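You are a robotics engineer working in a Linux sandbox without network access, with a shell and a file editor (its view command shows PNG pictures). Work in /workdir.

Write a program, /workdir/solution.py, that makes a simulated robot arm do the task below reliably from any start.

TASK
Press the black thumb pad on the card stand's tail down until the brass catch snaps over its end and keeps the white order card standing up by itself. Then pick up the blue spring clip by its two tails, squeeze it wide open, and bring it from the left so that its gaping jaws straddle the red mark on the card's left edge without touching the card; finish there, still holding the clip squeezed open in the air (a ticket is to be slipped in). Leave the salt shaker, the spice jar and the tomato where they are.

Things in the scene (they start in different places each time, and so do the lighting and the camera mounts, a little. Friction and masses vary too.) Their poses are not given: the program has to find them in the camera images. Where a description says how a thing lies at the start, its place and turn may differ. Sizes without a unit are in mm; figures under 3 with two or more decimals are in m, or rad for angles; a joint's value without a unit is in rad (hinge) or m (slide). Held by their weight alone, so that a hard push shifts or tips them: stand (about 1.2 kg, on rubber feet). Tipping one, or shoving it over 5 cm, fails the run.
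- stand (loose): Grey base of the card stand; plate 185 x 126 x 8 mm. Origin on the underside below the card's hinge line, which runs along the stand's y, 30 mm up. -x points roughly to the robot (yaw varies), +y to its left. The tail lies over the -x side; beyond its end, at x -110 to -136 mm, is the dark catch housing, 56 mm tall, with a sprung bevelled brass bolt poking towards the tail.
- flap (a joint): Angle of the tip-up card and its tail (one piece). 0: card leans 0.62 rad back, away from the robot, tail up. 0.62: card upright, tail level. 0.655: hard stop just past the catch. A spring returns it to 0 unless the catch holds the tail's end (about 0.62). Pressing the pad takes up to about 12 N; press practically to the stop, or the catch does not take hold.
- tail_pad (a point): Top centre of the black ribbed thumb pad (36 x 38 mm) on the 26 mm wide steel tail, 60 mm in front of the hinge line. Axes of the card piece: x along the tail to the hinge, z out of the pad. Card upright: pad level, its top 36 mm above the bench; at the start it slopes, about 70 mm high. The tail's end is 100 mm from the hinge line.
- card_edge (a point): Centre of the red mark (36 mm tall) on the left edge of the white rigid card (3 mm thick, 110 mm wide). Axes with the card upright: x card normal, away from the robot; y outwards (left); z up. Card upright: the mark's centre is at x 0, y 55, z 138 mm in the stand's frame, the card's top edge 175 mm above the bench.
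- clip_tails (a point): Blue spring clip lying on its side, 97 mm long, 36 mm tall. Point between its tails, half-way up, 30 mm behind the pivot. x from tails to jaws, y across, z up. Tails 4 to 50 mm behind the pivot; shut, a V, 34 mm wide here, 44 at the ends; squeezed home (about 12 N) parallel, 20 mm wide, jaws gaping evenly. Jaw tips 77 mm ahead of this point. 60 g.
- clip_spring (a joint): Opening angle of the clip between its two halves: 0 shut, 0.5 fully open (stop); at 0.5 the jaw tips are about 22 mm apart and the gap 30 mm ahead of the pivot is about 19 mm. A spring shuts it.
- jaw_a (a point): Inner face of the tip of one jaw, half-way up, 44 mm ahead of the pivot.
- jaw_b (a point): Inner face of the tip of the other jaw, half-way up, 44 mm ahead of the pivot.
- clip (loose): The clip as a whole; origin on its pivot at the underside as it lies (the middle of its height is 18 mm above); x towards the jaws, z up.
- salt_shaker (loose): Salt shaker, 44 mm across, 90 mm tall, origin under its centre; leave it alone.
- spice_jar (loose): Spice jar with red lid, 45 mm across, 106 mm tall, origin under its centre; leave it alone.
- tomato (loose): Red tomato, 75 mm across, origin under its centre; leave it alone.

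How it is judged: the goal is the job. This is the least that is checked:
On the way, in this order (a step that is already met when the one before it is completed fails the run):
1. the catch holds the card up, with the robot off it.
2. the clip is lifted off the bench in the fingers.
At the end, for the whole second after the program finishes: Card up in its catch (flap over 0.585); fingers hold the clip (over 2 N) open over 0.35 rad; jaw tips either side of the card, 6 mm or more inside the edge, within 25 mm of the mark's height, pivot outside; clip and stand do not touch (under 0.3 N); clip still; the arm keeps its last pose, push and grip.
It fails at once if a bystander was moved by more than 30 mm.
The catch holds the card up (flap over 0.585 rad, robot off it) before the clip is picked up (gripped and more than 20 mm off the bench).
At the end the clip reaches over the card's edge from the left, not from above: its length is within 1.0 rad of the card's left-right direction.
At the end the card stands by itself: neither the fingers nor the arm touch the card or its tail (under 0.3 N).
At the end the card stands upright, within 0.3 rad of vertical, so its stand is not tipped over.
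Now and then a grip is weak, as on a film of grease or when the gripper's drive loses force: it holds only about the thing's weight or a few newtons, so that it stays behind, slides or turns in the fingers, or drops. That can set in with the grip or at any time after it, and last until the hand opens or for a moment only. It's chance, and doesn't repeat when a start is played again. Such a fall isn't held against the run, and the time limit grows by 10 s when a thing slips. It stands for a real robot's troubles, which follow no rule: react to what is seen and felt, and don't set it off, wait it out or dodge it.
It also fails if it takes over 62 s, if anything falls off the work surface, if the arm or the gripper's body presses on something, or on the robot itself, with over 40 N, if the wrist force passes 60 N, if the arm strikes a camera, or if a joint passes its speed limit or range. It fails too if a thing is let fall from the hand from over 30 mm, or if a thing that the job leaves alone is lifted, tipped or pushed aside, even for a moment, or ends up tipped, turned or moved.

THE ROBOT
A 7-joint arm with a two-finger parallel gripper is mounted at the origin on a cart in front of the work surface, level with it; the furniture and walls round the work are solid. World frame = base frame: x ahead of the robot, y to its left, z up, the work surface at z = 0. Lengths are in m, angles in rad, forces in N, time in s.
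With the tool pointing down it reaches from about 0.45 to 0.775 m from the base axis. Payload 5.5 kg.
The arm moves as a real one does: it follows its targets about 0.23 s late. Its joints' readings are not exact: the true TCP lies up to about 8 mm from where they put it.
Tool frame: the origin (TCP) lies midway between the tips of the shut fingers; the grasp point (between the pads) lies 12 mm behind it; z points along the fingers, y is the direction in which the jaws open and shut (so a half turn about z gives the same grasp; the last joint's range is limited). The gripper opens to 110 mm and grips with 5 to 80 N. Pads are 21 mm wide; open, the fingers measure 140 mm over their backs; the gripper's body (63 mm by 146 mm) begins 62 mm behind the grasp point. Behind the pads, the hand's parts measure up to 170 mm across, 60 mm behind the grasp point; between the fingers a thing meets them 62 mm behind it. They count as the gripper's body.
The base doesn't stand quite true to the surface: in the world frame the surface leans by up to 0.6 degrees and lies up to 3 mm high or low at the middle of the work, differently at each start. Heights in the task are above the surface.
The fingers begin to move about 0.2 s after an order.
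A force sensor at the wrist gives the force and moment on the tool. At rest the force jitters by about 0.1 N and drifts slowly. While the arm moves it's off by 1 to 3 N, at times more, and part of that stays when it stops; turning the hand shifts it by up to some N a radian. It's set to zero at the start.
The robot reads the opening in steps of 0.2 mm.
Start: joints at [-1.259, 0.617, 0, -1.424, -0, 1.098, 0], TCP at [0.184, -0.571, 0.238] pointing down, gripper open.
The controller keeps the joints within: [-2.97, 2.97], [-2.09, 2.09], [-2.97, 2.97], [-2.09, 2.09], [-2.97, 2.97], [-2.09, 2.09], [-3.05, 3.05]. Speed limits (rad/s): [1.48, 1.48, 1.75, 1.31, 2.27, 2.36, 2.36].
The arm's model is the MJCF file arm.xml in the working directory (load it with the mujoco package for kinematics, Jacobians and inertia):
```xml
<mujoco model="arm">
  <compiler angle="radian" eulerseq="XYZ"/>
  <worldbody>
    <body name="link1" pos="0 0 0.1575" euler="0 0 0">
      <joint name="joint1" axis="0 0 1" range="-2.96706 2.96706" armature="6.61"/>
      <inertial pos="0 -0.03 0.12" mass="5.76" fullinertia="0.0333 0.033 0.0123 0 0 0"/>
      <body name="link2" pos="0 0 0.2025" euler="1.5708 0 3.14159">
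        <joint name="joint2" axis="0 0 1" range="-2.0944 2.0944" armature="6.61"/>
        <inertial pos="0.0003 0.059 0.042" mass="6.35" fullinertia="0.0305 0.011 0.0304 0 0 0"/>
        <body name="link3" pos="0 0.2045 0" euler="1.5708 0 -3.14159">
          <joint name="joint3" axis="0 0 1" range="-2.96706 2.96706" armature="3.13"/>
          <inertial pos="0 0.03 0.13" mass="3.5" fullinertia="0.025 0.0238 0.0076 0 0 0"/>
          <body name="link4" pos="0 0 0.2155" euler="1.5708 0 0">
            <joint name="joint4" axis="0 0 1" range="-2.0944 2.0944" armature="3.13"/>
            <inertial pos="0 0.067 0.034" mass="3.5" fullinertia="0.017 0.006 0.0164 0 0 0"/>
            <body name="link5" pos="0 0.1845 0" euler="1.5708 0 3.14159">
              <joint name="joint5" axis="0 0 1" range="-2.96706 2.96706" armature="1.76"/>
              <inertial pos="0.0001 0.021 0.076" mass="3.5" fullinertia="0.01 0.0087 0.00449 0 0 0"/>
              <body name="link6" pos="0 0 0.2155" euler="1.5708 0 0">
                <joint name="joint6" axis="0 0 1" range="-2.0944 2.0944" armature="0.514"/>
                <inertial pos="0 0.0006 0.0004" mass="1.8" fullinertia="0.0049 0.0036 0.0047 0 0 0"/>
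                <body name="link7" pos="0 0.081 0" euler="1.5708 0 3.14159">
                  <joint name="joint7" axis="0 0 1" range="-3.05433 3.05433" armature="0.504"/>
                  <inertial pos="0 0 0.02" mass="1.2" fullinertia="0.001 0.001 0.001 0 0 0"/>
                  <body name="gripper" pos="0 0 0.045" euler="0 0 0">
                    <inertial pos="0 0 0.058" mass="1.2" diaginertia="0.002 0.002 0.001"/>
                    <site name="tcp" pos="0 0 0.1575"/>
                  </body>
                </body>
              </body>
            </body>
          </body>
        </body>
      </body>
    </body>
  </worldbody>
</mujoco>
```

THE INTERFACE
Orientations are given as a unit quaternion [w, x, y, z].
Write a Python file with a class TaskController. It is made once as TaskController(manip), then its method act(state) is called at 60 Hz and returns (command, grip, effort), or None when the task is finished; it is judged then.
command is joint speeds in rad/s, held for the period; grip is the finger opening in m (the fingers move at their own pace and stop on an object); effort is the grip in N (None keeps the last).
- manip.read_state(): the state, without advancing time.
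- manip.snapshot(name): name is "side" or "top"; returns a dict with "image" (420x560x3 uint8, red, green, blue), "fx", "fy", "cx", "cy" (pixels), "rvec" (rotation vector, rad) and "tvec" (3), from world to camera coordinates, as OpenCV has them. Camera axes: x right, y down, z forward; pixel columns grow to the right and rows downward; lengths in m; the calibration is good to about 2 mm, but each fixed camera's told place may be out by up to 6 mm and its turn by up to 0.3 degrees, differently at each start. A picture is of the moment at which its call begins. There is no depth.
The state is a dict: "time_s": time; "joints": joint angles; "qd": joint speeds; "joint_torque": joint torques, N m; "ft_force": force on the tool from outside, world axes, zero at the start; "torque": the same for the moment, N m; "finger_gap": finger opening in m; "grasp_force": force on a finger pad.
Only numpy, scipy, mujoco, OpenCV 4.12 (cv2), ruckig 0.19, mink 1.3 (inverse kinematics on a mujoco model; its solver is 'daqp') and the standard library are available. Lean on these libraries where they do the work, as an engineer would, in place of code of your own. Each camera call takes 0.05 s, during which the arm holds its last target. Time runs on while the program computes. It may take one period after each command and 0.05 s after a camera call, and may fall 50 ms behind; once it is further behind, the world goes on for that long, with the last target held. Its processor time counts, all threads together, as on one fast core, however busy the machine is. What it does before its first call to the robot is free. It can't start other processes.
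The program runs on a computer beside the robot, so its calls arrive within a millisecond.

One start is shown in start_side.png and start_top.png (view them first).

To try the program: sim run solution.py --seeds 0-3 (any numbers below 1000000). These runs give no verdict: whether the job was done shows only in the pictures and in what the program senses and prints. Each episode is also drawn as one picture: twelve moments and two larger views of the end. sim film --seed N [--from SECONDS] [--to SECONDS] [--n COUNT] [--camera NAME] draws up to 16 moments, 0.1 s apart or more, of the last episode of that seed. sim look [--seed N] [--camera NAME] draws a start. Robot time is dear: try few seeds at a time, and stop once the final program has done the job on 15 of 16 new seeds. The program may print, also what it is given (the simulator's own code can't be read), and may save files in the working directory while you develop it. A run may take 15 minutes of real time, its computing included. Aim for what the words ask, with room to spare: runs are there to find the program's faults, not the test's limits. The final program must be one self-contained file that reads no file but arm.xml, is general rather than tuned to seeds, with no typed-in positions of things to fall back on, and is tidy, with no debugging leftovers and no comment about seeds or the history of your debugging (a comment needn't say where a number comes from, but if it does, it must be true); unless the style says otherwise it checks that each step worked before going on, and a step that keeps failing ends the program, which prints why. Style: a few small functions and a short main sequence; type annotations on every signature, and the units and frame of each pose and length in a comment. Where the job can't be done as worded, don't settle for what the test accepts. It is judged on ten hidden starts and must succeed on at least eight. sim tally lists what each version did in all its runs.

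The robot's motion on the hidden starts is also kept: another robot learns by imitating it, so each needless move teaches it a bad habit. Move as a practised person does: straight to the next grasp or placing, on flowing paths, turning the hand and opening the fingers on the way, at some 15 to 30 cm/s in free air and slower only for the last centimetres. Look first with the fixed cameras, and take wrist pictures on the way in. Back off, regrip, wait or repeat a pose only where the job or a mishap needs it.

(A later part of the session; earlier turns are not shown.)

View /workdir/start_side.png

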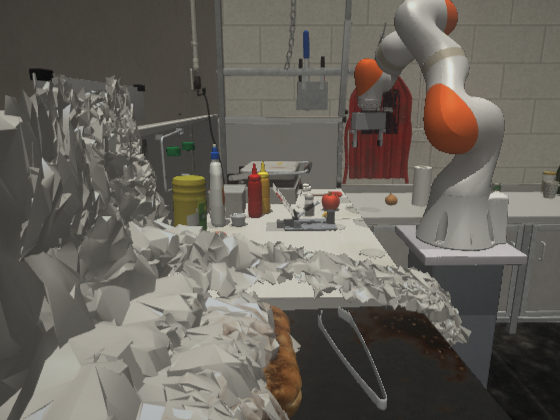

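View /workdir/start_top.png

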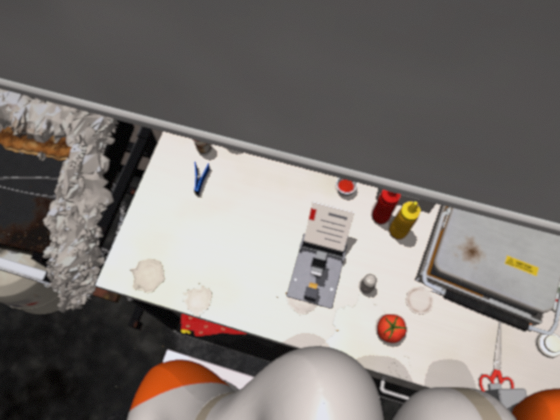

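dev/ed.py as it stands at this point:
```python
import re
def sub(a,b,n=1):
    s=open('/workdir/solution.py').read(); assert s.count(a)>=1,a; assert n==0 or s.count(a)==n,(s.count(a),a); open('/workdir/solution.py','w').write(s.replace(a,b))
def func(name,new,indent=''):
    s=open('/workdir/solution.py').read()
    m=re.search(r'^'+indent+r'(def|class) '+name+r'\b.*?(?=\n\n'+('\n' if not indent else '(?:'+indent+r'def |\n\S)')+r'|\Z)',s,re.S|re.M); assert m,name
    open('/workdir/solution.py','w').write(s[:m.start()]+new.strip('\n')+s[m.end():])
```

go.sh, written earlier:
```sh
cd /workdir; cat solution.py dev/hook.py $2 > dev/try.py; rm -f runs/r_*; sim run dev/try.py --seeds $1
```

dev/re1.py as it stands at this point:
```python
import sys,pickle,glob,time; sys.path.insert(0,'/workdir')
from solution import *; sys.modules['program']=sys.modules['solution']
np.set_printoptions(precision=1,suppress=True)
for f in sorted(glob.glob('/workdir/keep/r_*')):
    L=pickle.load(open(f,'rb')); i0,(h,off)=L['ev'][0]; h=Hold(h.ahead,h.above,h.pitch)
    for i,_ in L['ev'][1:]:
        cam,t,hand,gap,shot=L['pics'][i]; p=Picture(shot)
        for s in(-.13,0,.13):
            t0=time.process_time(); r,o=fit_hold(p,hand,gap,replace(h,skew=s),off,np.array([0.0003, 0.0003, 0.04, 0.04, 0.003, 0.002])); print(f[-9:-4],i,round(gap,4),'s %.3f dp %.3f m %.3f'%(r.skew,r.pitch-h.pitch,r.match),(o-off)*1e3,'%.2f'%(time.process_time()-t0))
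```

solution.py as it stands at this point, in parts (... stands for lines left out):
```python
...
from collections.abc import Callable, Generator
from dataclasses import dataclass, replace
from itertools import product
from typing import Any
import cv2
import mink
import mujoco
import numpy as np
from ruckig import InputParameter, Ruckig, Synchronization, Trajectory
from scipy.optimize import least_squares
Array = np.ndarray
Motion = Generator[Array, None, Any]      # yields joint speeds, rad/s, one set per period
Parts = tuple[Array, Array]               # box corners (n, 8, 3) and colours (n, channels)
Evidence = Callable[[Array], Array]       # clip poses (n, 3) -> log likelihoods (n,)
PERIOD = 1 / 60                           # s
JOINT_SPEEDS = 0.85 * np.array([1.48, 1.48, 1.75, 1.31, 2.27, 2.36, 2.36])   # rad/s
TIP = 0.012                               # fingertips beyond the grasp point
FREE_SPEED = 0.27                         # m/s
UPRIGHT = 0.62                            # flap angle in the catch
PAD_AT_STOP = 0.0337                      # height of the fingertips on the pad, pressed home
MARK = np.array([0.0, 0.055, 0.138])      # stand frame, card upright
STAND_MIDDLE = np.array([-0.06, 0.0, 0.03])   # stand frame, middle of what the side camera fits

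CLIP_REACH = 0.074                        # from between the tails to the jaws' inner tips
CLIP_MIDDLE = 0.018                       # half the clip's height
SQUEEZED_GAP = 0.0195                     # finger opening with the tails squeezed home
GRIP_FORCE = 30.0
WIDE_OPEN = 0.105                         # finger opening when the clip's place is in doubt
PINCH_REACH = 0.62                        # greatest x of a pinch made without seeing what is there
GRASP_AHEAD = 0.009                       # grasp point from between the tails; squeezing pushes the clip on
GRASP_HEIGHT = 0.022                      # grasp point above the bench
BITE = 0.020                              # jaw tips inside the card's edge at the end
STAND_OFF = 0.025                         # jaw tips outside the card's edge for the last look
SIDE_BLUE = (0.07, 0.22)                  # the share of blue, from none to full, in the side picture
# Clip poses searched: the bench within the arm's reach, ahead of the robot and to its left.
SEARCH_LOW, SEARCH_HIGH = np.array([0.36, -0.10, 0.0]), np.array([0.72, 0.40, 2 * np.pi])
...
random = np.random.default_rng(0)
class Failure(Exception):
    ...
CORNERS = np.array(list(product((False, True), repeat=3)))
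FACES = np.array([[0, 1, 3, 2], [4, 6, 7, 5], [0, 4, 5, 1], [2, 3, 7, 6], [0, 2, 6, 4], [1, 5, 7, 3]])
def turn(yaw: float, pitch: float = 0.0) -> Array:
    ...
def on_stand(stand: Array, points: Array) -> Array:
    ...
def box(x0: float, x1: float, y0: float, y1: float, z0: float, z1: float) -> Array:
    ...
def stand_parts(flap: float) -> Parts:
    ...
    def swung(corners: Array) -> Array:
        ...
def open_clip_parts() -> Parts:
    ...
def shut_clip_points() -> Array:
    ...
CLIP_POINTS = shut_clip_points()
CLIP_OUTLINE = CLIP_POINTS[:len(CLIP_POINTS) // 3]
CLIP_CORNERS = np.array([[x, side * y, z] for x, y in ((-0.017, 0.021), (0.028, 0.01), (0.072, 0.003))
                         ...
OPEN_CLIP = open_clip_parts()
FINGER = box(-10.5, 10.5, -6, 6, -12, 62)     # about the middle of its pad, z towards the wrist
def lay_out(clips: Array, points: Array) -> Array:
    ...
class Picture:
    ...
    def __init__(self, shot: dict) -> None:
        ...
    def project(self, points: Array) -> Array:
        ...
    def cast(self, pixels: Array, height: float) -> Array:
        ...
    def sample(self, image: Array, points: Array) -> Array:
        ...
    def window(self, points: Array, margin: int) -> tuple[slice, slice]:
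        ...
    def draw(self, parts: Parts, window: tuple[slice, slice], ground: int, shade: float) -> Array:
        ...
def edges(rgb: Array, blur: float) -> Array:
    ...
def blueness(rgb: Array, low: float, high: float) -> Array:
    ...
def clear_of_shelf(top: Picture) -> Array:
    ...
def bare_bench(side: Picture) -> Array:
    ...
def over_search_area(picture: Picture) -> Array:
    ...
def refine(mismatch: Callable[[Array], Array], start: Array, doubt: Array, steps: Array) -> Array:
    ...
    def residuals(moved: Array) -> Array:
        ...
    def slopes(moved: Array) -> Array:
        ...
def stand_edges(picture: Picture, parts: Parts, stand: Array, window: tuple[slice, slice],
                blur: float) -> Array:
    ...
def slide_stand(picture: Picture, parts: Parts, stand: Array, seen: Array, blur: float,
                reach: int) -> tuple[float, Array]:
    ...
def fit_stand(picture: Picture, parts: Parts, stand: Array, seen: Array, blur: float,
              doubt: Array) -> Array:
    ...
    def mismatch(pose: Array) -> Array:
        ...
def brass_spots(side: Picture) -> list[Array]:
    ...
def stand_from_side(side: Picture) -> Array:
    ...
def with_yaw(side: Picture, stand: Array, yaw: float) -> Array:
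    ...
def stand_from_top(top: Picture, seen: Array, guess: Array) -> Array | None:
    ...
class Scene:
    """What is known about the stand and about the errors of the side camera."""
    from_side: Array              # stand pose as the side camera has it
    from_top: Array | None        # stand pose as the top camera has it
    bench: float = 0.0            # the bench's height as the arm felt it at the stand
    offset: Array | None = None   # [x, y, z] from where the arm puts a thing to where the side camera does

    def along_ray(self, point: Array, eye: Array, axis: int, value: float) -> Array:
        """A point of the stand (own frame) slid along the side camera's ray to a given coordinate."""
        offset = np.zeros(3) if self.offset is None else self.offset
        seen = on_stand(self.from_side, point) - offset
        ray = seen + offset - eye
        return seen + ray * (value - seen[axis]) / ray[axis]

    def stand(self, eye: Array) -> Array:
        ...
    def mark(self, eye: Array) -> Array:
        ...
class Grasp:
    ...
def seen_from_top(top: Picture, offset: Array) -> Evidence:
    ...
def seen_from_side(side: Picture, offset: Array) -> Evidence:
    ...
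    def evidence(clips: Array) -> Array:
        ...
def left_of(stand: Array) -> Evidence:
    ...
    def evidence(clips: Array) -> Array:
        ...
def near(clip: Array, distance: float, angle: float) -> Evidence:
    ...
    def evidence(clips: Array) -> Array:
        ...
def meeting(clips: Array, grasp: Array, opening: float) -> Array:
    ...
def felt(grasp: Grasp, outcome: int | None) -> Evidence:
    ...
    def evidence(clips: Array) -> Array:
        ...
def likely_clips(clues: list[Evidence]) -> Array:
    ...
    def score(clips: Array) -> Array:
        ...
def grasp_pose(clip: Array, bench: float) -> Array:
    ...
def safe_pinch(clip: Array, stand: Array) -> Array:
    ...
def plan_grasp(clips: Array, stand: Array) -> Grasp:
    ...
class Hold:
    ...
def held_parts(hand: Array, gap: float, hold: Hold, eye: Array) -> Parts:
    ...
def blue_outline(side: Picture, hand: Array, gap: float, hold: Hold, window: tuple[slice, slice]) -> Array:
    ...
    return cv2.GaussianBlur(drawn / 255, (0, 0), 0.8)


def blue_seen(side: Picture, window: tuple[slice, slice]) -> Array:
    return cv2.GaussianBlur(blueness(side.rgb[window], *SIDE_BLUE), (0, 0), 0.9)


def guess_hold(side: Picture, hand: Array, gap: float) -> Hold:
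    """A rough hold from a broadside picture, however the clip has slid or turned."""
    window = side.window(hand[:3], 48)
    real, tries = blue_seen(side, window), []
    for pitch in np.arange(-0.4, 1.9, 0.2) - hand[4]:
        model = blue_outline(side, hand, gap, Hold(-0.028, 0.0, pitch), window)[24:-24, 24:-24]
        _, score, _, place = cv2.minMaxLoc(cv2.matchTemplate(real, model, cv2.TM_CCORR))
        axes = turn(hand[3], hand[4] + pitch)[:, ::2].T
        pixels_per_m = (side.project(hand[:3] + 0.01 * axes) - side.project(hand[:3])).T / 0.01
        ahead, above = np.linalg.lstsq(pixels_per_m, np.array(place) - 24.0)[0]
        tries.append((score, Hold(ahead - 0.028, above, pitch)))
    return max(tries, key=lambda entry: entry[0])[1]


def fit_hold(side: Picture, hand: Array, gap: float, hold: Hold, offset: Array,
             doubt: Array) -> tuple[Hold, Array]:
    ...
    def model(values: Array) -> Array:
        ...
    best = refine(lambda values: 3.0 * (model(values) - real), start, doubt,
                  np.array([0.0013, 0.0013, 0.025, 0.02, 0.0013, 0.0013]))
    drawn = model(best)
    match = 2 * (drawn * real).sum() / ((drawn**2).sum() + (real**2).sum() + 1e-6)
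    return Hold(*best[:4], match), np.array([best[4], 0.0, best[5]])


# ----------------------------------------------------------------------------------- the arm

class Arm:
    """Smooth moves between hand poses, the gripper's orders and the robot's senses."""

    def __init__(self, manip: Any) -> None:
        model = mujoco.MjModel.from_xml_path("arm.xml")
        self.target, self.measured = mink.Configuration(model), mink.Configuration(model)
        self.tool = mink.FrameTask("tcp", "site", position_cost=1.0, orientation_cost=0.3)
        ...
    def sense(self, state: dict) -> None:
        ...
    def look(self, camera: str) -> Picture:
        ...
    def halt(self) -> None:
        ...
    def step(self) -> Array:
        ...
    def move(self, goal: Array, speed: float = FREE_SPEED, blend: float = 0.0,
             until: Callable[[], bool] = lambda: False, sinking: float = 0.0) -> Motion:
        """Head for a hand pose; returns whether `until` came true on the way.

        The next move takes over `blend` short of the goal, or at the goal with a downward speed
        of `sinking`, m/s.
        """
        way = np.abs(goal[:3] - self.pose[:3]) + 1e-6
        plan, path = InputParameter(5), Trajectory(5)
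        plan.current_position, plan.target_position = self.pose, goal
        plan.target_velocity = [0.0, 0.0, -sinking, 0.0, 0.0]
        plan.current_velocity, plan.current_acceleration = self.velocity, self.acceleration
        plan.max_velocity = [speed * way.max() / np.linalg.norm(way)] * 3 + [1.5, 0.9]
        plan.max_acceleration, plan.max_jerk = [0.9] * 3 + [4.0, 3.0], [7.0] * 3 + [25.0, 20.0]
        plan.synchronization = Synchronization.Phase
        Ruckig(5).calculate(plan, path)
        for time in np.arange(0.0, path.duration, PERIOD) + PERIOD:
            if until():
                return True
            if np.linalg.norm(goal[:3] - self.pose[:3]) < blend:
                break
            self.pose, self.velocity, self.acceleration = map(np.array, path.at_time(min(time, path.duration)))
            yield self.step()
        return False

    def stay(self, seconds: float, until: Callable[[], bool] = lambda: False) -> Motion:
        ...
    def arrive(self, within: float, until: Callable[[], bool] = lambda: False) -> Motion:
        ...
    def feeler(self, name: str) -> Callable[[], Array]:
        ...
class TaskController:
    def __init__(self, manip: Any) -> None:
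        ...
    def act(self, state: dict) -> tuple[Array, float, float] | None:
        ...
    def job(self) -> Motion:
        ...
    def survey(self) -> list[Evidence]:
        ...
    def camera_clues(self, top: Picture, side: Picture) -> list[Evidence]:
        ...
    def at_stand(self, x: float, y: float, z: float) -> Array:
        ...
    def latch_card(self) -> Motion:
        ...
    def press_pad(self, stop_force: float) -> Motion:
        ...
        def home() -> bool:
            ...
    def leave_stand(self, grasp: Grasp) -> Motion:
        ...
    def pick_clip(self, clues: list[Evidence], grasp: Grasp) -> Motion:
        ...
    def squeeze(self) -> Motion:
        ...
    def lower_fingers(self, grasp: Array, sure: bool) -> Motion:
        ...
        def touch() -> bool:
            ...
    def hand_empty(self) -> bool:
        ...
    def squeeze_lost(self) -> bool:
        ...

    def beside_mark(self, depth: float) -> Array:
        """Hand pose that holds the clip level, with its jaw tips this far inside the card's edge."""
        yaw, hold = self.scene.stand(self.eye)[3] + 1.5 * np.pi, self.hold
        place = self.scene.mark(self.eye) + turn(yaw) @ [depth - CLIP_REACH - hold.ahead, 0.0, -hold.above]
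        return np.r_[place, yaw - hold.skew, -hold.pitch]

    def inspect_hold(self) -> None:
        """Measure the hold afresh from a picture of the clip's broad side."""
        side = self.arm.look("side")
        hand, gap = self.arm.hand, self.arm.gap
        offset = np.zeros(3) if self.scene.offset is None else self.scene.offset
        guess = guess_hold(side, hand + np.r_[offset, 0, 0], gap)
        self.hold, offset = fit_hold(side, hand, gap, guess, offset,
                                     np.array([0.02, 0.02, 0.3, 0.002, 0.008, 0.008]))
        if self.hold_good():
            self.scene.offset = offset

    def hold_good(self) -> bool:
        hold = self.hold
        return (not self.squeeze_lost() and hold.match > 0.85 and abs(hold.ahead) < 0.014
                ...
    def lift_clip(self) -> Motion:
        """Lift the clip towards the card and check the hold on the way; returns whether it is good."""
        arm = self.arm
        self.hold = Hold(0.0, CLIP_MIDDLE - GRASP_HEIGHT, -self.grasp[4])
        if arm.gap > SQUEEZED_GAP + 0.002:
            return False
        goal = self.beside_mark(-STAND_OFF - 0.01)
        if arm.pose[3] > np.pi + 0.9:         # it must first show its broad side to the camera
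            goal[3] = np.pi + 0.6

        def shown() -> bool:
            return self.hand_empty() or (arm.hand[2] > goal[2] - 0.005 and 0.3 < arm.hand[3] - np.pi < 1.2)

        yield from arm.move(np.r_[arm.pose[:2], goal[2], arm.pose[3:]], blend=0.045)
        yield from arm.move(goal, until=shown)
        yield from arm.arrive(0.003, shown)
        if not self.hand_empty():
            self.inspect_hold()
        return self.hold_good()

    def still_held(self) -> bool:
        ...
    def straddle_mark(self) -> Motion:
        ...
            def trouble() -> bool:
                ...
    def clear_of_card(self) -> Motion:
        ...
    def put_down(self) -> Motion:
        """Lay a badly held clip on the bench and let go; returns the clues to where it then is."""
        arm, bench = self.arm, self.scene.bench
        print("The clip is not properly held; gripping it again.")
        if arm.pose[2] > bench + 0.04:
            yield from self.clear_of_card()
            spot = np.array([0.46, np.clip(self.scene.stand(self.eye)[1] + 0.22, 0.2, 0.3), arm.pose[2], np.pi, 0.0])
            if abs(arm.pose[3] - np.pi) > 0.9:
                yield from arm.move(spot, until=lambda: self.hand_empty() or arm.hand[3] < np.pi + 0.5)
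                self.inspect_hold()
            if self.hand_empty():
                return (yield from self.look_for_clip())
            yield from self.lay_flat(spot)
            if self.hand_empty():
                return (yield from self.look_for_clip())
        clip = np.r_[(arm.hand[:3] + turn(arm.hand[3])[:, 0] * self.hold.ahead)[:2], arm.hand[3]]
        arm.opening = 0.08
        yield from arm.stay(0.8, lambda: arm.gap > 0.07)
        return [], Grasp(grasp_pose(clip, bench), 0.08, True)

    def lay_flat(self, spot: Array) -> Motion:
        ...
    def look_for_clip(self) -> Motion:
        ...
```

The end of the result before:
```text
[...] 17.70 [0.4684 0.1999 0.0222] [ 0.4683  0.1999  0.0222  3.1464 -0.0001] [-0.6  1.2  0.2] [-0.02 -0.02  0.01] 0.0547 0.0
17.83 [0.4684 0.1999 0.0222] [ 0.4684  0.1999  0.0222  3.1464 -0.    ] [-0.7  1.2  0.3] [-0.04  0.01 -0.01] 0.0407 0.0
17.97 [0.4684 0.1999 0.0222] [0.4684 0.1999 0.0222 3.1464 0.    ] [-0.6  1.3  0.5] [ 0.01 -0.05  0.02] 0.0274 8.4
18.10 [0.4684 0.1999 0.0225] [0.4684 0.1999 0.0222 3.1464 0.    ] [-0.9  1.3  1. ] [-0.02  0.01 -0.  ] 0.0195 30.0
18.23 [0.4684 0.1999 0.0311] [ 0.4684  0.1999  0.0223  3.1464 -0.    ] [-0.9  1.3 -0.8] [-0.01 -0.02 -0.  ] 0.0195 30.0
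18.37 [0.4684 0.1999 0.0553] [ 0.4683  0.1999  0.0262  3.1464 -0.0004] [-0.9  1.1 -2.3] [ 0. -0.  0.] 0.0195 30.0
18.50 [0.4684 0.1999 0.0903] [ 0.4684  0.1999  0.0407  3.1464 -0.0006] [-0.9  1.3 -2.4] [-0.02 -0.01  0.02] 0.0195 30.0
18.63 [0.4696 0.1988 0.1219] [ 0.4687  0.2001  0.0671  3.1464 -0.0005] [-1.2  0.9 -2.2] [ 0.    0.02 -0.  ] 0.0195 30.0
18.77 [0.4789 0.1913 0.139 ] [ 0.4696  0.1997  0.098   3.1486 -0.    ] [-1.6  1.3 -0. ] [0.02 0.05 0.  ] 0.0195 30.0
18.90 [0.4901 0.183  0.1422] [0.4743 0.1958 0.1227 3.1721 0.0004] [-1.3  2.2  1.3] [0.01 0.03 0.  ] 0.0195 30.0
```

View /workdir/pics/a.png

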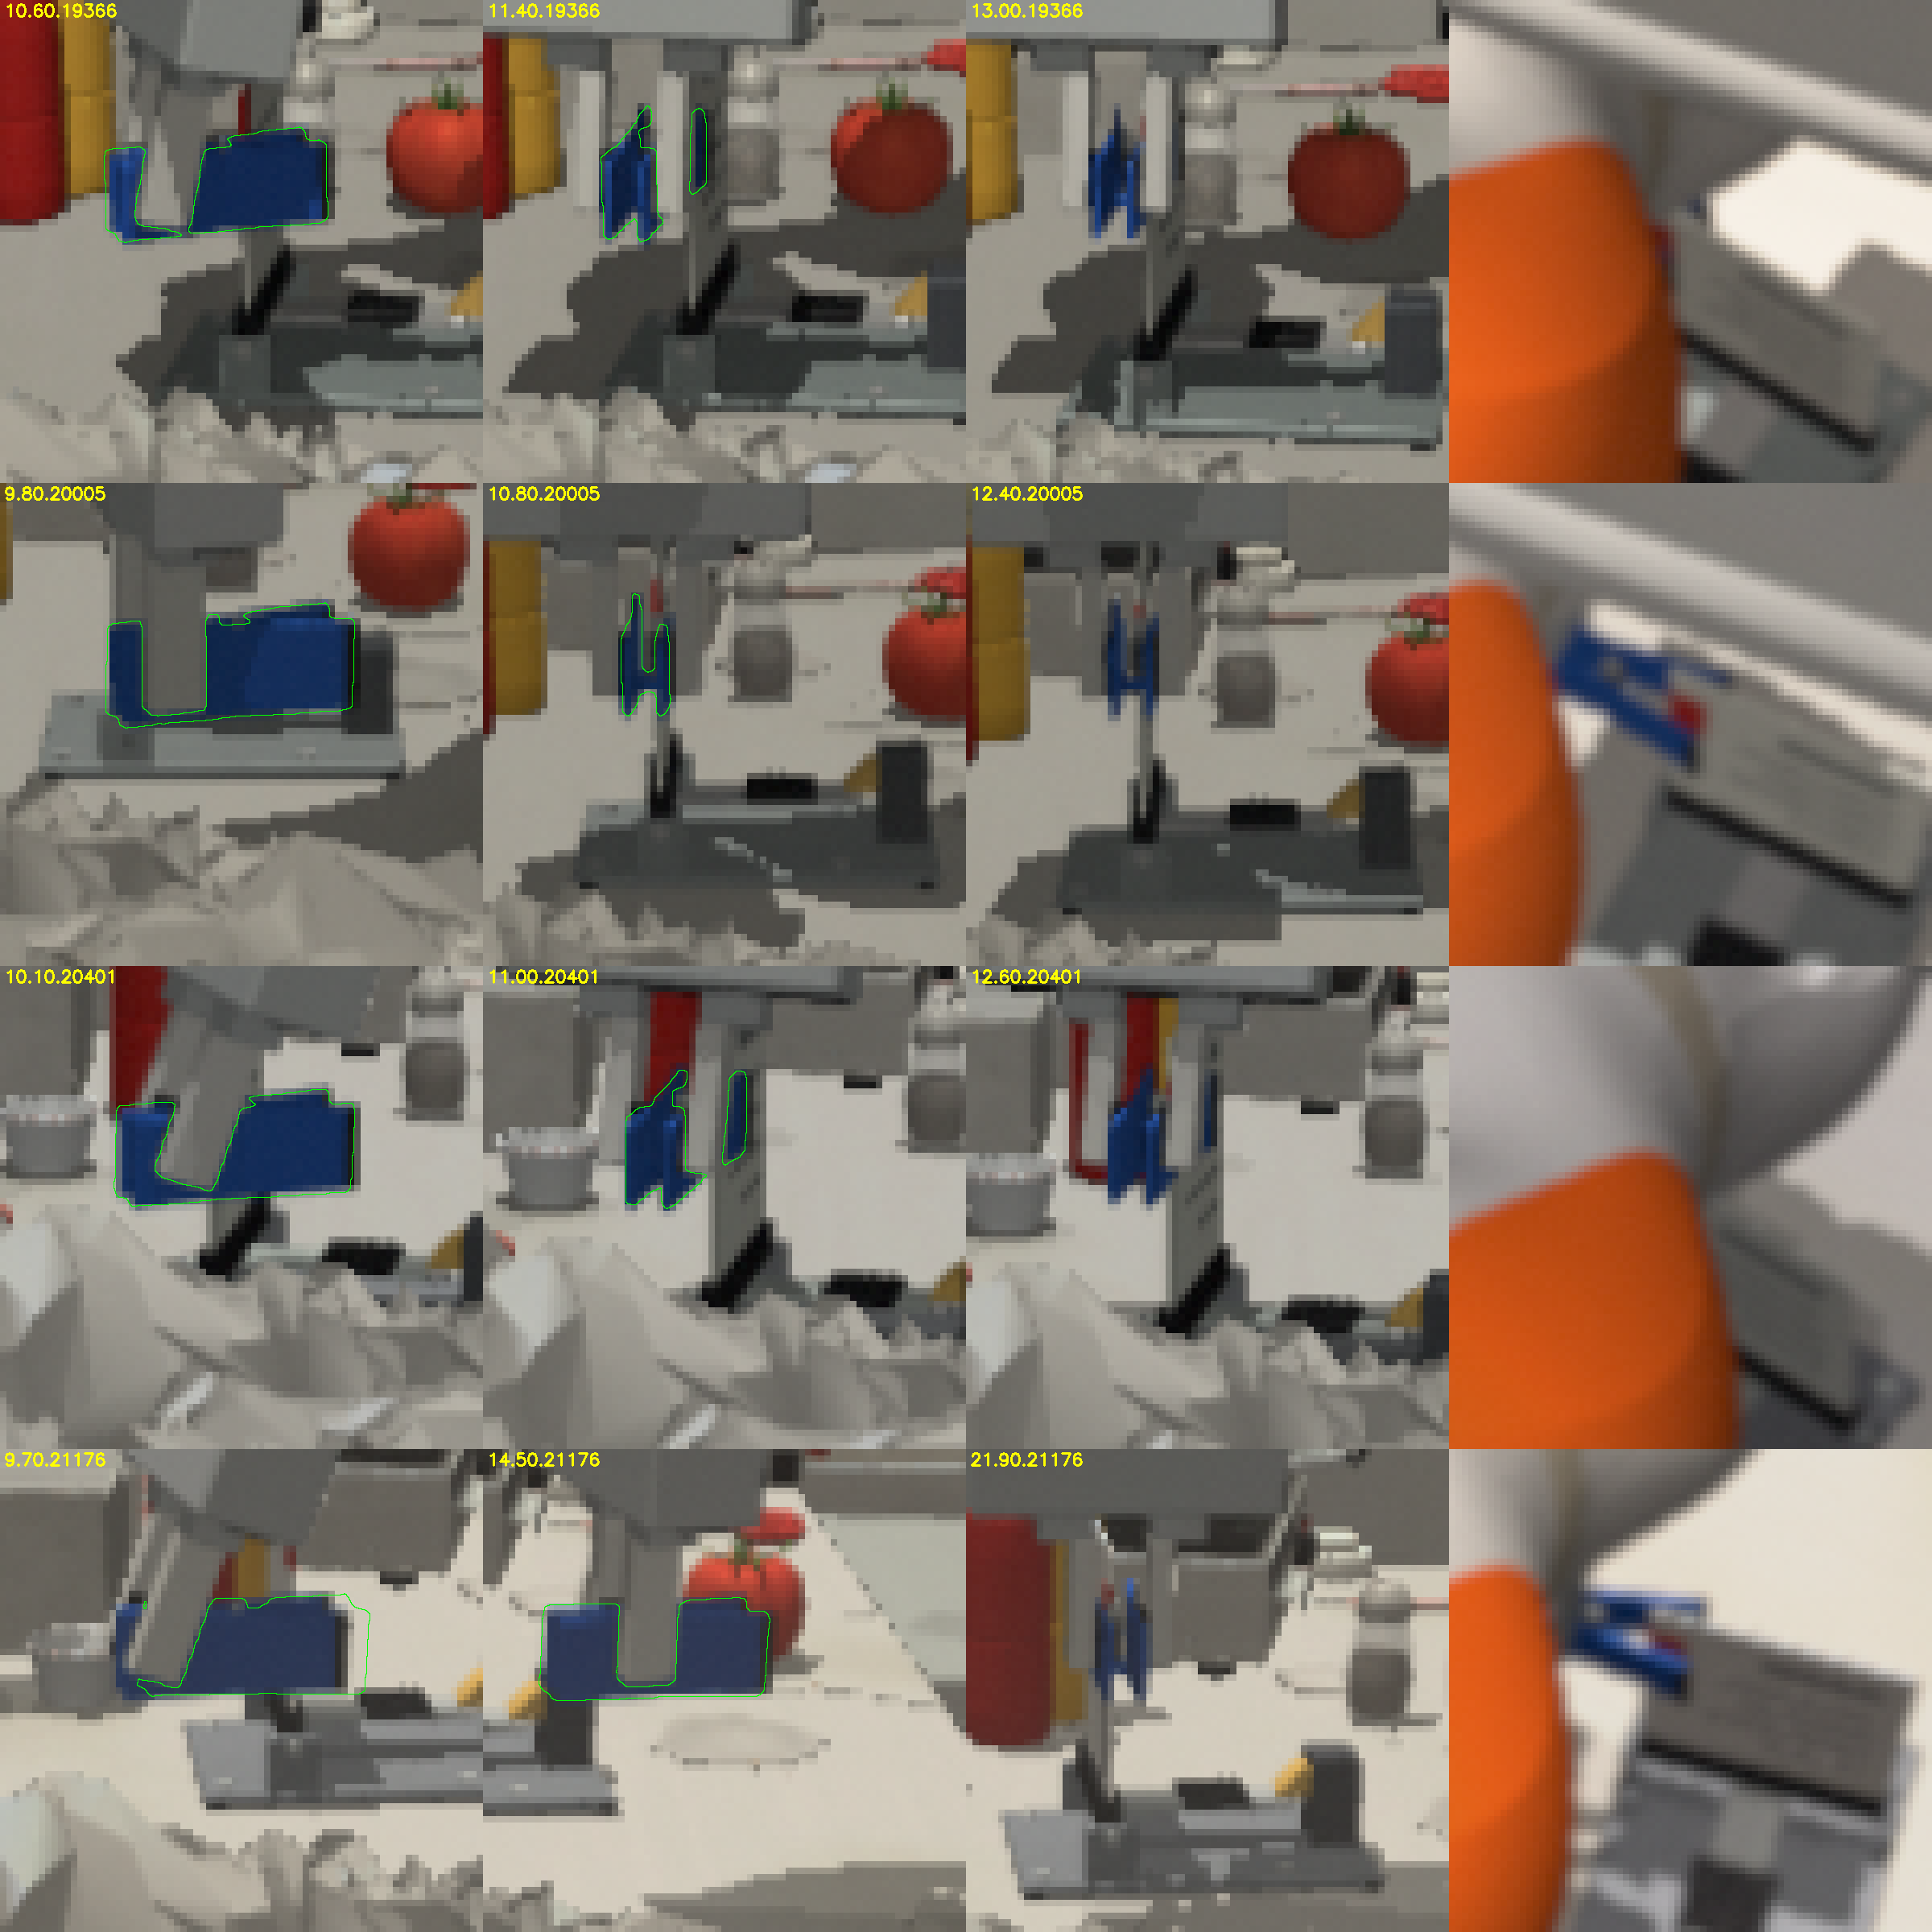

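```bash
cd /workdir/dev; export OMP_NUM_THREADS=1 OPENBLAS_NUM_THREADS=1; cat > e5.py <<'E'
from ed import *
func('guess_hold','''
def guess_hold(side: Picture, hand: Array) -> Hold:
    """A rough hold from a broadside picture, however the clip has slid or turned."""
    window = side.window(hand[:3], 50)
    real, tries = blue_seen(side, window), []
    for pitch in np.arange(-0.4, 1.9, 0.15):
        axes = turn(hand[3], pitch)
        centred = hand[:3] + (OPEN_CLIP[0] - [0.028, 0.0, 0.0]) @ axes.T
        model = side.draw((centred, 0 * OPEN_CLIP[1] + 255), window, 0, 0.0)[25:-25, 25:-25]
        scores = cv2.matchTemplate(real, cv2.GaussianBlur(model, (0, 0), 1.5), cv2.TM_CCORR)
        _, score, _, place = cv2.minMaxLoc(scores)
        pixels_per_m = (side.project(hand[:3] + 0.01 * axes.T[::2]) - side.project(hand[:3])).T / 0.01
        ahead, above = np.linalg.lstsq(pixels_per_m, np.array(place) - 25.0)[0]
        tries.append((score / model.sum(), Hold(ahead - 0.028, above, pitch - hand[4])))
    return max(tries, key=lambda entry: entry[0])[1]
''')
func('inspect_hold','''
    def inspect_hold(self) -> None:
        """Measure the hold from a picture of the clip's broad side."""
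        side = self.arm.look("side")
        hand, gap = self.arm.hand, self.arm.gap
        self.hold, offset = measure_hold(side, hand, gap, self.hold, self.scene.side_offset())
        if self.hold_good():
            self.scene.offset = offset
''','    ')
sub('''

# ----------------------------------------------------------------------------------- the arm''','''

def measure_hold(side: Picture, hand: Array, gap: float, expected: Hold, offset: Array) -> tuple[Hold, Array]:
    """The hold and the side camera's offset from a broadside picture."""
    doubt = np.array([0.02, 0.02, 0.3, 0.002, 0.008, 0.008])
    fits = [fit_hold(side, hand, gap, expected, offset, doubt)]
    if fits[0][0].match < 0.97:
        fits.append(fit_hold(side, hand, gap, guess_hold(side, hand + np.r_[offset, 0, 0]), offset, doubt))
    return max(fits, key=lambda fit: fit[0].match)


# ----------------------------------------------------------------------------------- the arm''')
sub('''    def along_ray(''','''    def side_offset(self) -> Array:
        """The side camera's offset as measured on the clip or, until then, as the top camera suggests."""
        if self.offset is not None:
            return self.offset
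        if self.from_top is None:
            return np.zeros(3)
        x, y, z = on_stand(self.from_side, STAND_MIDDLE) - on_stand(self.from_top, STAND_MIDDLE)
        return np.array([x / 2, 0.0, z - 0.3 * y])

    def along_ray(''')
sub("self.hold.ahead)[:2], arm.hand[3]]","(self.hold.ahead - 0.007))[:2], arm.hand[3]]")
sub("[4.0, 3.0], [7.0] * 3 + [25.0, 20.0]","[5.0, 3.0], [7.0] * 3 + [35.0, 20.0]")
sub("GRASP_AHEAD = 0.009","GRASP_AHEAD = 0.010")
E
python e5.py; cat > re2.py <<'E'
import sys,pickle,glob,time; sys.path.insert(0,'/workdir')
from solution import *; sys.modules['program']=sys.modules['solution']
np.set_printoptions(precision=1,suppress=True)
for f in sorted(glob.glob('/workdir/keep/r_*')):
    L=pickle.load(open(f,'rb')); sc=Scene(*L['scene'][:3])
    for i,(cam,t,hand,gap,shot) in enumerate(L['pics'][:-2]):
        if i<2 or cam=='top' or hand[3]>4.2: continue
        p=Picture(shot)
        for ex in (Hold(0,-.004,-hand[4]),Hold(-.06,.02,.9)):
            t0=time.process_time(); r,o=measure_hold(p,hand,gap,ex,sc.side_offset()); print(f[-9:-4],i,'a %.1f h %.1f p %.3f m %.3f'%(r.ahead*1e3,r.above*1e3,r.pitch,r.match),o*1e3,sc.side_offset()*1e3,'%.2f'%(time.process_time()-t0))
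E
python re2.py
cat > probe.py <<'E'

_job=TaskController.job
def _j(self):
    yield from _job(self)
    arm=self.arm; arm.look('top'); p0=arm.pose.copy(); R=turn(self.scene.stand(self.eye)[3]); out=[]
    for d in (R[:,0],-R[:,0],-R[:,1]):
        yield from arm.stay(.1)
        tq=arm.feeler('torque'); hit=yield from arm.move(p0+np.r_[d*.035,0,0],.012,until=lambda:np.linalg.norm(tq()[:2])>.15)
        out.append(round((arm.hand[:3]-p0[:3])@d*1e3,1)); arm.halt()
        yield from arm.move(p0,.06); yield from arm.arrive(.001)
    print('PROBE away/toward/deeper',*out,'gap',arm.gap)
TaskController.job=_j
E
sh go.sh 3,6,9,58,64,22 dev/probe.py
```

```text
19366 2 a 0.9 h -1.4 p -0.203 m 0.991 [ 6.6  0.  -7.7] [ 1.6  0.  -9.6] 0.09
19366 2 a 0.9 h -1.5 p -0.209 m 0.991 [ 6.6  0.  -7.8] [ 1.6  0.  -9.6] 0.47
20005 2 a 1.6 h -1.6 p 0.022 m 0.992 [ 2.6  0.  -6.2] [-2.1  0.  -6.7] 0.11
20005 2 a 1.0 h -1.7 p 0.019 m 0.992 [ 2.5  0.  -6.1] [-2.1  0.  -6.7] 0.44
20401 2 a -2.8 h -4.1 p -0.313 m 0.988 [-4.5  0.  -3.5] [-5.2  0.  -5. ] 0.19
20401 2 a -2.9 h -4.1 p -0.312 m 0.988 [-4.5  0.  -3.5] [-5.2  0.  -5. ] 0.50
20560 2 a -3.8 h -5.7 p 0.018 m 0.993 [11.5  0.   2.5] [10.8  0.  -1.8] 0.09
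20560 2 a -3.8 h -5.7 p 0.021 m 0.993 [11.5  0.   2.5] [10.8  0.  -1.8] 0.35
21176 2 a 6.7 h -3.7 p -0.309 m 0.982 [  6.4   0.  -10.6] [  0.    0.  -12.7] 0.05
21176 2 a 6.3 h -3.9 p -0.309 m 0.982 [  6.3   0.  -10.5] [  0.    0.  -12.7] 0.23
21176 3 a -16.6 h -2.7 p 0.026 m 0.976 [  5.8   0.  -11. ] [  0.    0.  -12.7] 0.09
21176 3 a -18.1 h -2.2 p 0.021 m 0.978 [  5.4   0.  -11.6] [  0.    0.  -12.7] 0.26
21176 4 a -8.9 h -2.8 p 0.017 m 0.980 [  5.9   0.  -10.5] [  0.    0.  -12.7] 0.09
21176 4 a -8.9 h -2.5 p 0.016 m 0.980 [  6.    0.  -10.9] [  0.    0.  -12.7] 0.24
seed 3: ran (19.58 s, 0.53 s of it while the program computed)
  peaks (forces smoothed over 0.04 s; joint_speed as a share of its limit): {'wrist_N': 27.72, 'joint_speed': 0.71}
  printed:
    0.05 survey  [ 0.6266 -0.0049 -0.0008  0.0348] [0.6278 0.0038 0.     0.0361]
      plan [0.4814 0.3088 0.022  2.6212 0.    ] 0.08 True [0.0015 0.0013 0.0252]
    10.63 inspect_hold  gap 20.9 a 3.3 h -1.1 p 0.052 s 0.001 m 0.99 off [0.687  0.     2.9169] stand [ 0.6258  0.0025 -0.0017  0.0361]
        fit s -0.093 p 0.060 m 0.98 [-0.2821  0.      5.5373]
        fit s -0.095 p 0.053 m 0.98 [-0.3564  0.      5.4618]
        fit s 0.212 p 0.069 m 0.95 [2.711  0.     5.7406]
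    11.70 still_held True gap 20.9 a 3.3 h -1.1 p 0.052 s -0.093 m 0.99 off [-0.2821  0.      5.5373] stand [ 0.6267  0.0074 -0.0017  0.0361]
        fit s -0.115 p 0.064 m 0.97 [-0.6509  0.      6.6681]
        fit s -0.099 p 0.060 m 0.96 [-0.666  0.     7.04 ]
        fit s 0.019 p 0.087 m 0.88 [-0.3695  0.      7.4752]
    13.20 still_held True gap 20.9 a 3.3 h -1.1 p 0.052 s -0.115 m 0.99 off [-0.6509  0.      6.6681] stand [ 0.627   0.0095 -0.0017  0.0361]
    Done: the card is latched and the open clip straddles its mark.
    PROBE away/toward/deeper 8.6 5.9 11.1 gap 0.02023
    bench -0.0017
seed 6: ran (21.21 s, 0.96 s of it while the program computed)
  peaks (forces smoothed over 0.04 s; joint_speed as a share of its limit): {'wrist_N': 30.19, 'joint_speed': 0.85}
  printed:
    0.05 survey  [ 0.5795 -0.11    0.0039 -0.06  ] [ 0.5828 -0.1247  0.     -0.0595]
      plan [0.6445 0.283  0.022  2.7844 0.35  ] 0.105 True [0.0028 0.006  0.1153]
    10.81 inspect_hold  gap 19.5 a -1.4 h -3.7 p -0.326 s 0.001 m 0.99 off [-1.2612  0.      1.1487] stand [ 0.5806 -0.1159  0.0027 -0.0595]
        fit s -0.030 p -0.318 m 0.99 [-2.9102  0.      2.2367]
    11.93 still_held True gap 19.5 a -1.4 h -3.7 p -0.326 s -0.030 m 0.99 off [-2.9102  0.      2.2367] stand [ 0.5823 -0.1138  0.0027 -0.0595]
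        fit s -0.024 p -0.328 m 0.97 [-3.0816  0.      2.7452]
    13.36 still_held True gap 19.5 a -1.4 h -3.7 p -0.326 s -0.024 m 0.99 off [-3.0816  0.      2.7452] stand [ 0.5825 -0.1128  0.0027 -0.0595]
    Done: the card is latched and the open clip straddles its mark.
    PROBE away/toward/deeper 9.3 7.7 23.3 gap 0.019516000000000002
    bench 0.0027
seed 9: ran (19.97 s, 0.42 s of it while the program computed)
  peaks (forces smoothed over 0.04 s; joint_speed as a share of its limit): {'wrist_N': 28.33, 'joint_speed': 0.84}
  printed:
    0.05 survey  [ 0.6102 -0.0301 -0.0048  0.1262] [ 0.6102 -0.0569 -0.0001  0.1261]
      plan [0.6615 0.2145 0.022  3.3608 0.35  ] 0.08 True [0.0012 0.0006 0.0141]
    9.60 inspect_hold  gap 20.0 a 5.5 h -4.1 p -0.312 s 0.001 m 0.98 off [  6.2634   0.     -10.4031] stand [ 0.6036 -0.0514  0.0002  0.1261]
        fit s -0.074 p -0.318 m 0.96 [ 5.7815  0.     -8.6103]
        fit s -0.070 p -0.314 m 0.96 [ 5.7593  0.     -8.6115]
        fit s -0.066 p -0.319 m 0.96 [ 5.7532  0.     -8.5115]
    10.73 still_held True gap 20.0 a 5.5 h -4.1 p -0.312 s -0.066 m 0.98 off [ 5.7532  0.     -8.5115] stand [ 0.6042 -0.0477  0.0002  0.1261]
        fit s -0.119 p -0.333 m 0.97 [ 5.3461  0.     -9.2753]
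        fit s -0.108 p -0.319 m 0.97 [ 5.2853  0.     -9.1458]
        fit s -0.099 p -0.319 m 0.97 [ 5.1724  0.     -9.1425]
    12.20 still_held True gap 20.0 a 5.5 h -4.1 p -0.312 s -0.119 m 0.98 off [ 5.3461  0.     -9.2753] stand [ 0.6045 -0.0492  0.0002  0.1261]
    Done: the card is latched and the open clip straddles its mark.
    PROBE away/toward/deeper 7.6 9.5 21.5 gap 0.019754
    bench 0.0002
seed 58: ran (35.42 s, 0.95 s of it while the program computed)
  peaks (forces smoothed over 0.04 s; joint_speed as a share of its limit): {'wrist_N': 29.44, 'joint_speed': 0.69}
  printed:
    0.05 survey  [ 0.5868 -0.0186 -0.005   0.1909] None
      plan [0.5671 0.2623 0.022  3.1098 0.0998] 0.105 False [0.0494 0.059  0.4696]
    The clip was not between the fingers; searching on.
      plan [0.6045 0.206  0.0194 3.1845 0.3181] 0.105 False [0.0659 0.054  0.5007]
    The clip was not between the fingers; searching on.
      plan [0.486  0.2619 0.0194 3.1299 0.    ] 0.105 False [0.0676 0.0655 0.5535]
    The clip is not properly held; gripping it again.
    19.89 inspect_hold  gap 19.8 a -42.8 h 0.7 p -0.030 s 0.001 m 0.96 off None stand [ 0.5868 -0.0186 -0.0026  0.1909]
    The clip is not properly held; gripping it again.
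    24.83 inspect_hold  gap 20.7 a 1.2 h -1.4 p -0.015 s 0.001 m 0.98 off [ 4.8609  0.     -4.2585] stand [ 0.5817 -0.0246 -0.0026  0.1909]
        fit s 0.065 p 0.014 m 0.99 [ 6.351   0.     -3.2085]
        fit s 0.072 p 0.012 m 0.99 [ 6.3392  0.     -3.19  ]
        fit s 0.079 p 0.010 m 0.99 [ 6.2863  0.     -3.0957]
    25.98 still_held True gap 20.7 a 1.2 h -1.4 p -0.015 s 0.072 m 0.98 off [ 6.3392  0.     -3.19  ] stand [ 0.5804 -0.0212 -0.0026  0.1909]
        fit s 0.064 p 0.015 m 0.99 [ 6.0404  0.     -2.8007]
        fit s 0.066 p 0.012 m 0.99 [ 5.9949  0.     -2.7561]
        fit s 0.071 p 0.011 m 0.99 [ 6.1083  0.     -2.7688]
    27.45 still_held True gap 20.7 a 1.2 h -1.4 p -0.015 s 0.071 m 0.98 off [ 6.1083  0.     -2.7688] stand [ 0.5807 -0.0199 -0.0026  0.1909]
    Done: the card is latched and the open clip straddles its mark.
    PROBE away/toward/deeper 6.6 10.3 24.5 gap 0.020468
    bench -0.0026
seed 64: ran (40.57 s, 1.35 s of it while the program computed)
  peaks (forces smoothed over 0.04 s; joint_speed as a share of its limit): {'wrist_N': 26.31, 'joint_speed': 0.69}
  printed:
    0.05 survey  [ 0.6062 -0.0535 -0.001  -0.0791] None
      plan [0.5364 0.2763 0.022  3.1513 0.    ] 0.105 False [0.0507 0.0701 0.4934]
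    The clip was not between the fingers; searching on.
      plan [0.61   0.1395 0.0201 3.136  0.35  ] 0.105 False [0.0388 0.0723 0.5056]
    The clip was not between the fingers; searching on.
      plan [0.6101 0.2506 0.0201 2.9808 0.35  ] 0.105 False [0.0449 0.0759 0.5413]
    The clip was not between the fingers; searching on.
      plan [0.5971 0.2015 0.0201 3.1204 0.2748] 0.105 False [0.0499 0.055  0.6863]
    The clip was not between the fingers; searching on.
      plan [0.5182 0.1821 0.0201 2.9999 0.    ] 0.105 False [0.0596 0.0724 0.5848]
    24.47 inspect_hold  gap 11.4 a -72.8 h -7.4 p -0.009 s -0.000 m 0.95 off None stand [ 0.6062 -0.0535 -0.0019 -0.0791]
    The clip is not properly held; gripping it again.
    29.77 inspect_hold  gap 19.5 a -3.6 h -3.6 p 0.008 s 0.001 m 0.98 off [-1.9883  0.      0.7841] stand [ 0.6082 -0.0541 -0.0019 -0.0791]
        fit s 0.012 p 0.013 m 0.99 [-3.0423  0.      1.529 ]
    30.78 still_held True gap 19.5 a -3.6 h -3.6 p 0.008 s 0.012 m 0.98 off [-3.0423  0.      1.529 ] stand [ 0.6092 -0.0516 -0.0019 -0.0791]
        fit s 0.012 p 0.001 m 0.98 [-3.7265  0.      1.7348]
    32.22 still_held True gap 19.5 a -3.6 h -3.6 p 0.008 s 0.012 m 0.98 off [-3.7265  0.      1.7348] stand [ 0.6099 -0.0509 -0.0019 -0.0791]
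    Done: the card is latched and the open clip straddles its mark.
    PROBE away/toward/deeper 11.8 5.7 27.7 gap 0.019516000000000002
    bench -0.0019
seed 22: ran (20.84 s, 0.54 s of it while the program computed)
  peaks (forces smoothed over 0.04 s; joint_speed as a share of its limit): {'wrist_N': 28.65, 'joint_speed': 0.71}
  printed:
    0.05 survey  [ 0.5064 -0.1654 -0.0005  0.0872] [ 0.505  -0.1772  0.      0.0873]
      plan [0.59   0.3261 0.022  3.4945 0.2298] 0.105 True [0.0059 0.0118 0.2306]
    10.18 inspect_hold  gap 20.2 a -10.7 h -4.2 p -0.192 s 0.002 m 0.98 off [2.5103 0.     0.3736] stand [ 0.5036 -0.1684 -0.0001  0.0873]
        fit s -0.110 p -0.196 m 0.97 [-2.2129  0.      0.3823]
        fit s -0.105 p -0.200 m 0.97 [-2.2871  0.      0.103 ]
        fit s -0.088 p -0.204 m 0.96 [-1.9623  0.     -0.2301]
    11.66 still_held True gap 20.2 a -10.7 h -4.2 p -0.192 s -0.105 m 0.98 off [-2.2871  0.      0.103 ] stand [ 0.5084 -0.169  -0.0001  0.0873]
        fit s -0.126 p -0.194 m 0.98 [-3.0518  0.      0.1152]
        fit s -0.112 p -0.199 m 0.98 [-3.0189  0.      0.0103]
        fit s -0.086 p -0.185 m 0.97 [-2.7271  0.     -0.1069]
    13.19 still_held True gap 20.2 a -10.7 h -4.2 p -0.192 s -0.126 m 0.98 off [-3.0518  0.      0.1152] stand [ 0.5092 -0.169  -0.0001  0.0873]
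    Done: the card is latched and the open clip straddles its mark.
    PROBE away/toward/deeper 7.5 9.3 21.5 gap 0.019992
    bench -0.0001
seed 3 drawn, picture: /workdir/pics/film_50_3.png
seed 6 drawn, picture: /workdir/pics/film_50_6.png
seed 9 drawn, picture: /workdir/pics/film_50_9.png
seed 22 drawn, picture: /workdir/pics/film_50_22.png
seed 58 drawn, picture: /workdir/pics/film_50_58.png
seed 64 drawn, picture: /workdir/pics/film_50_64.png
6 run
```

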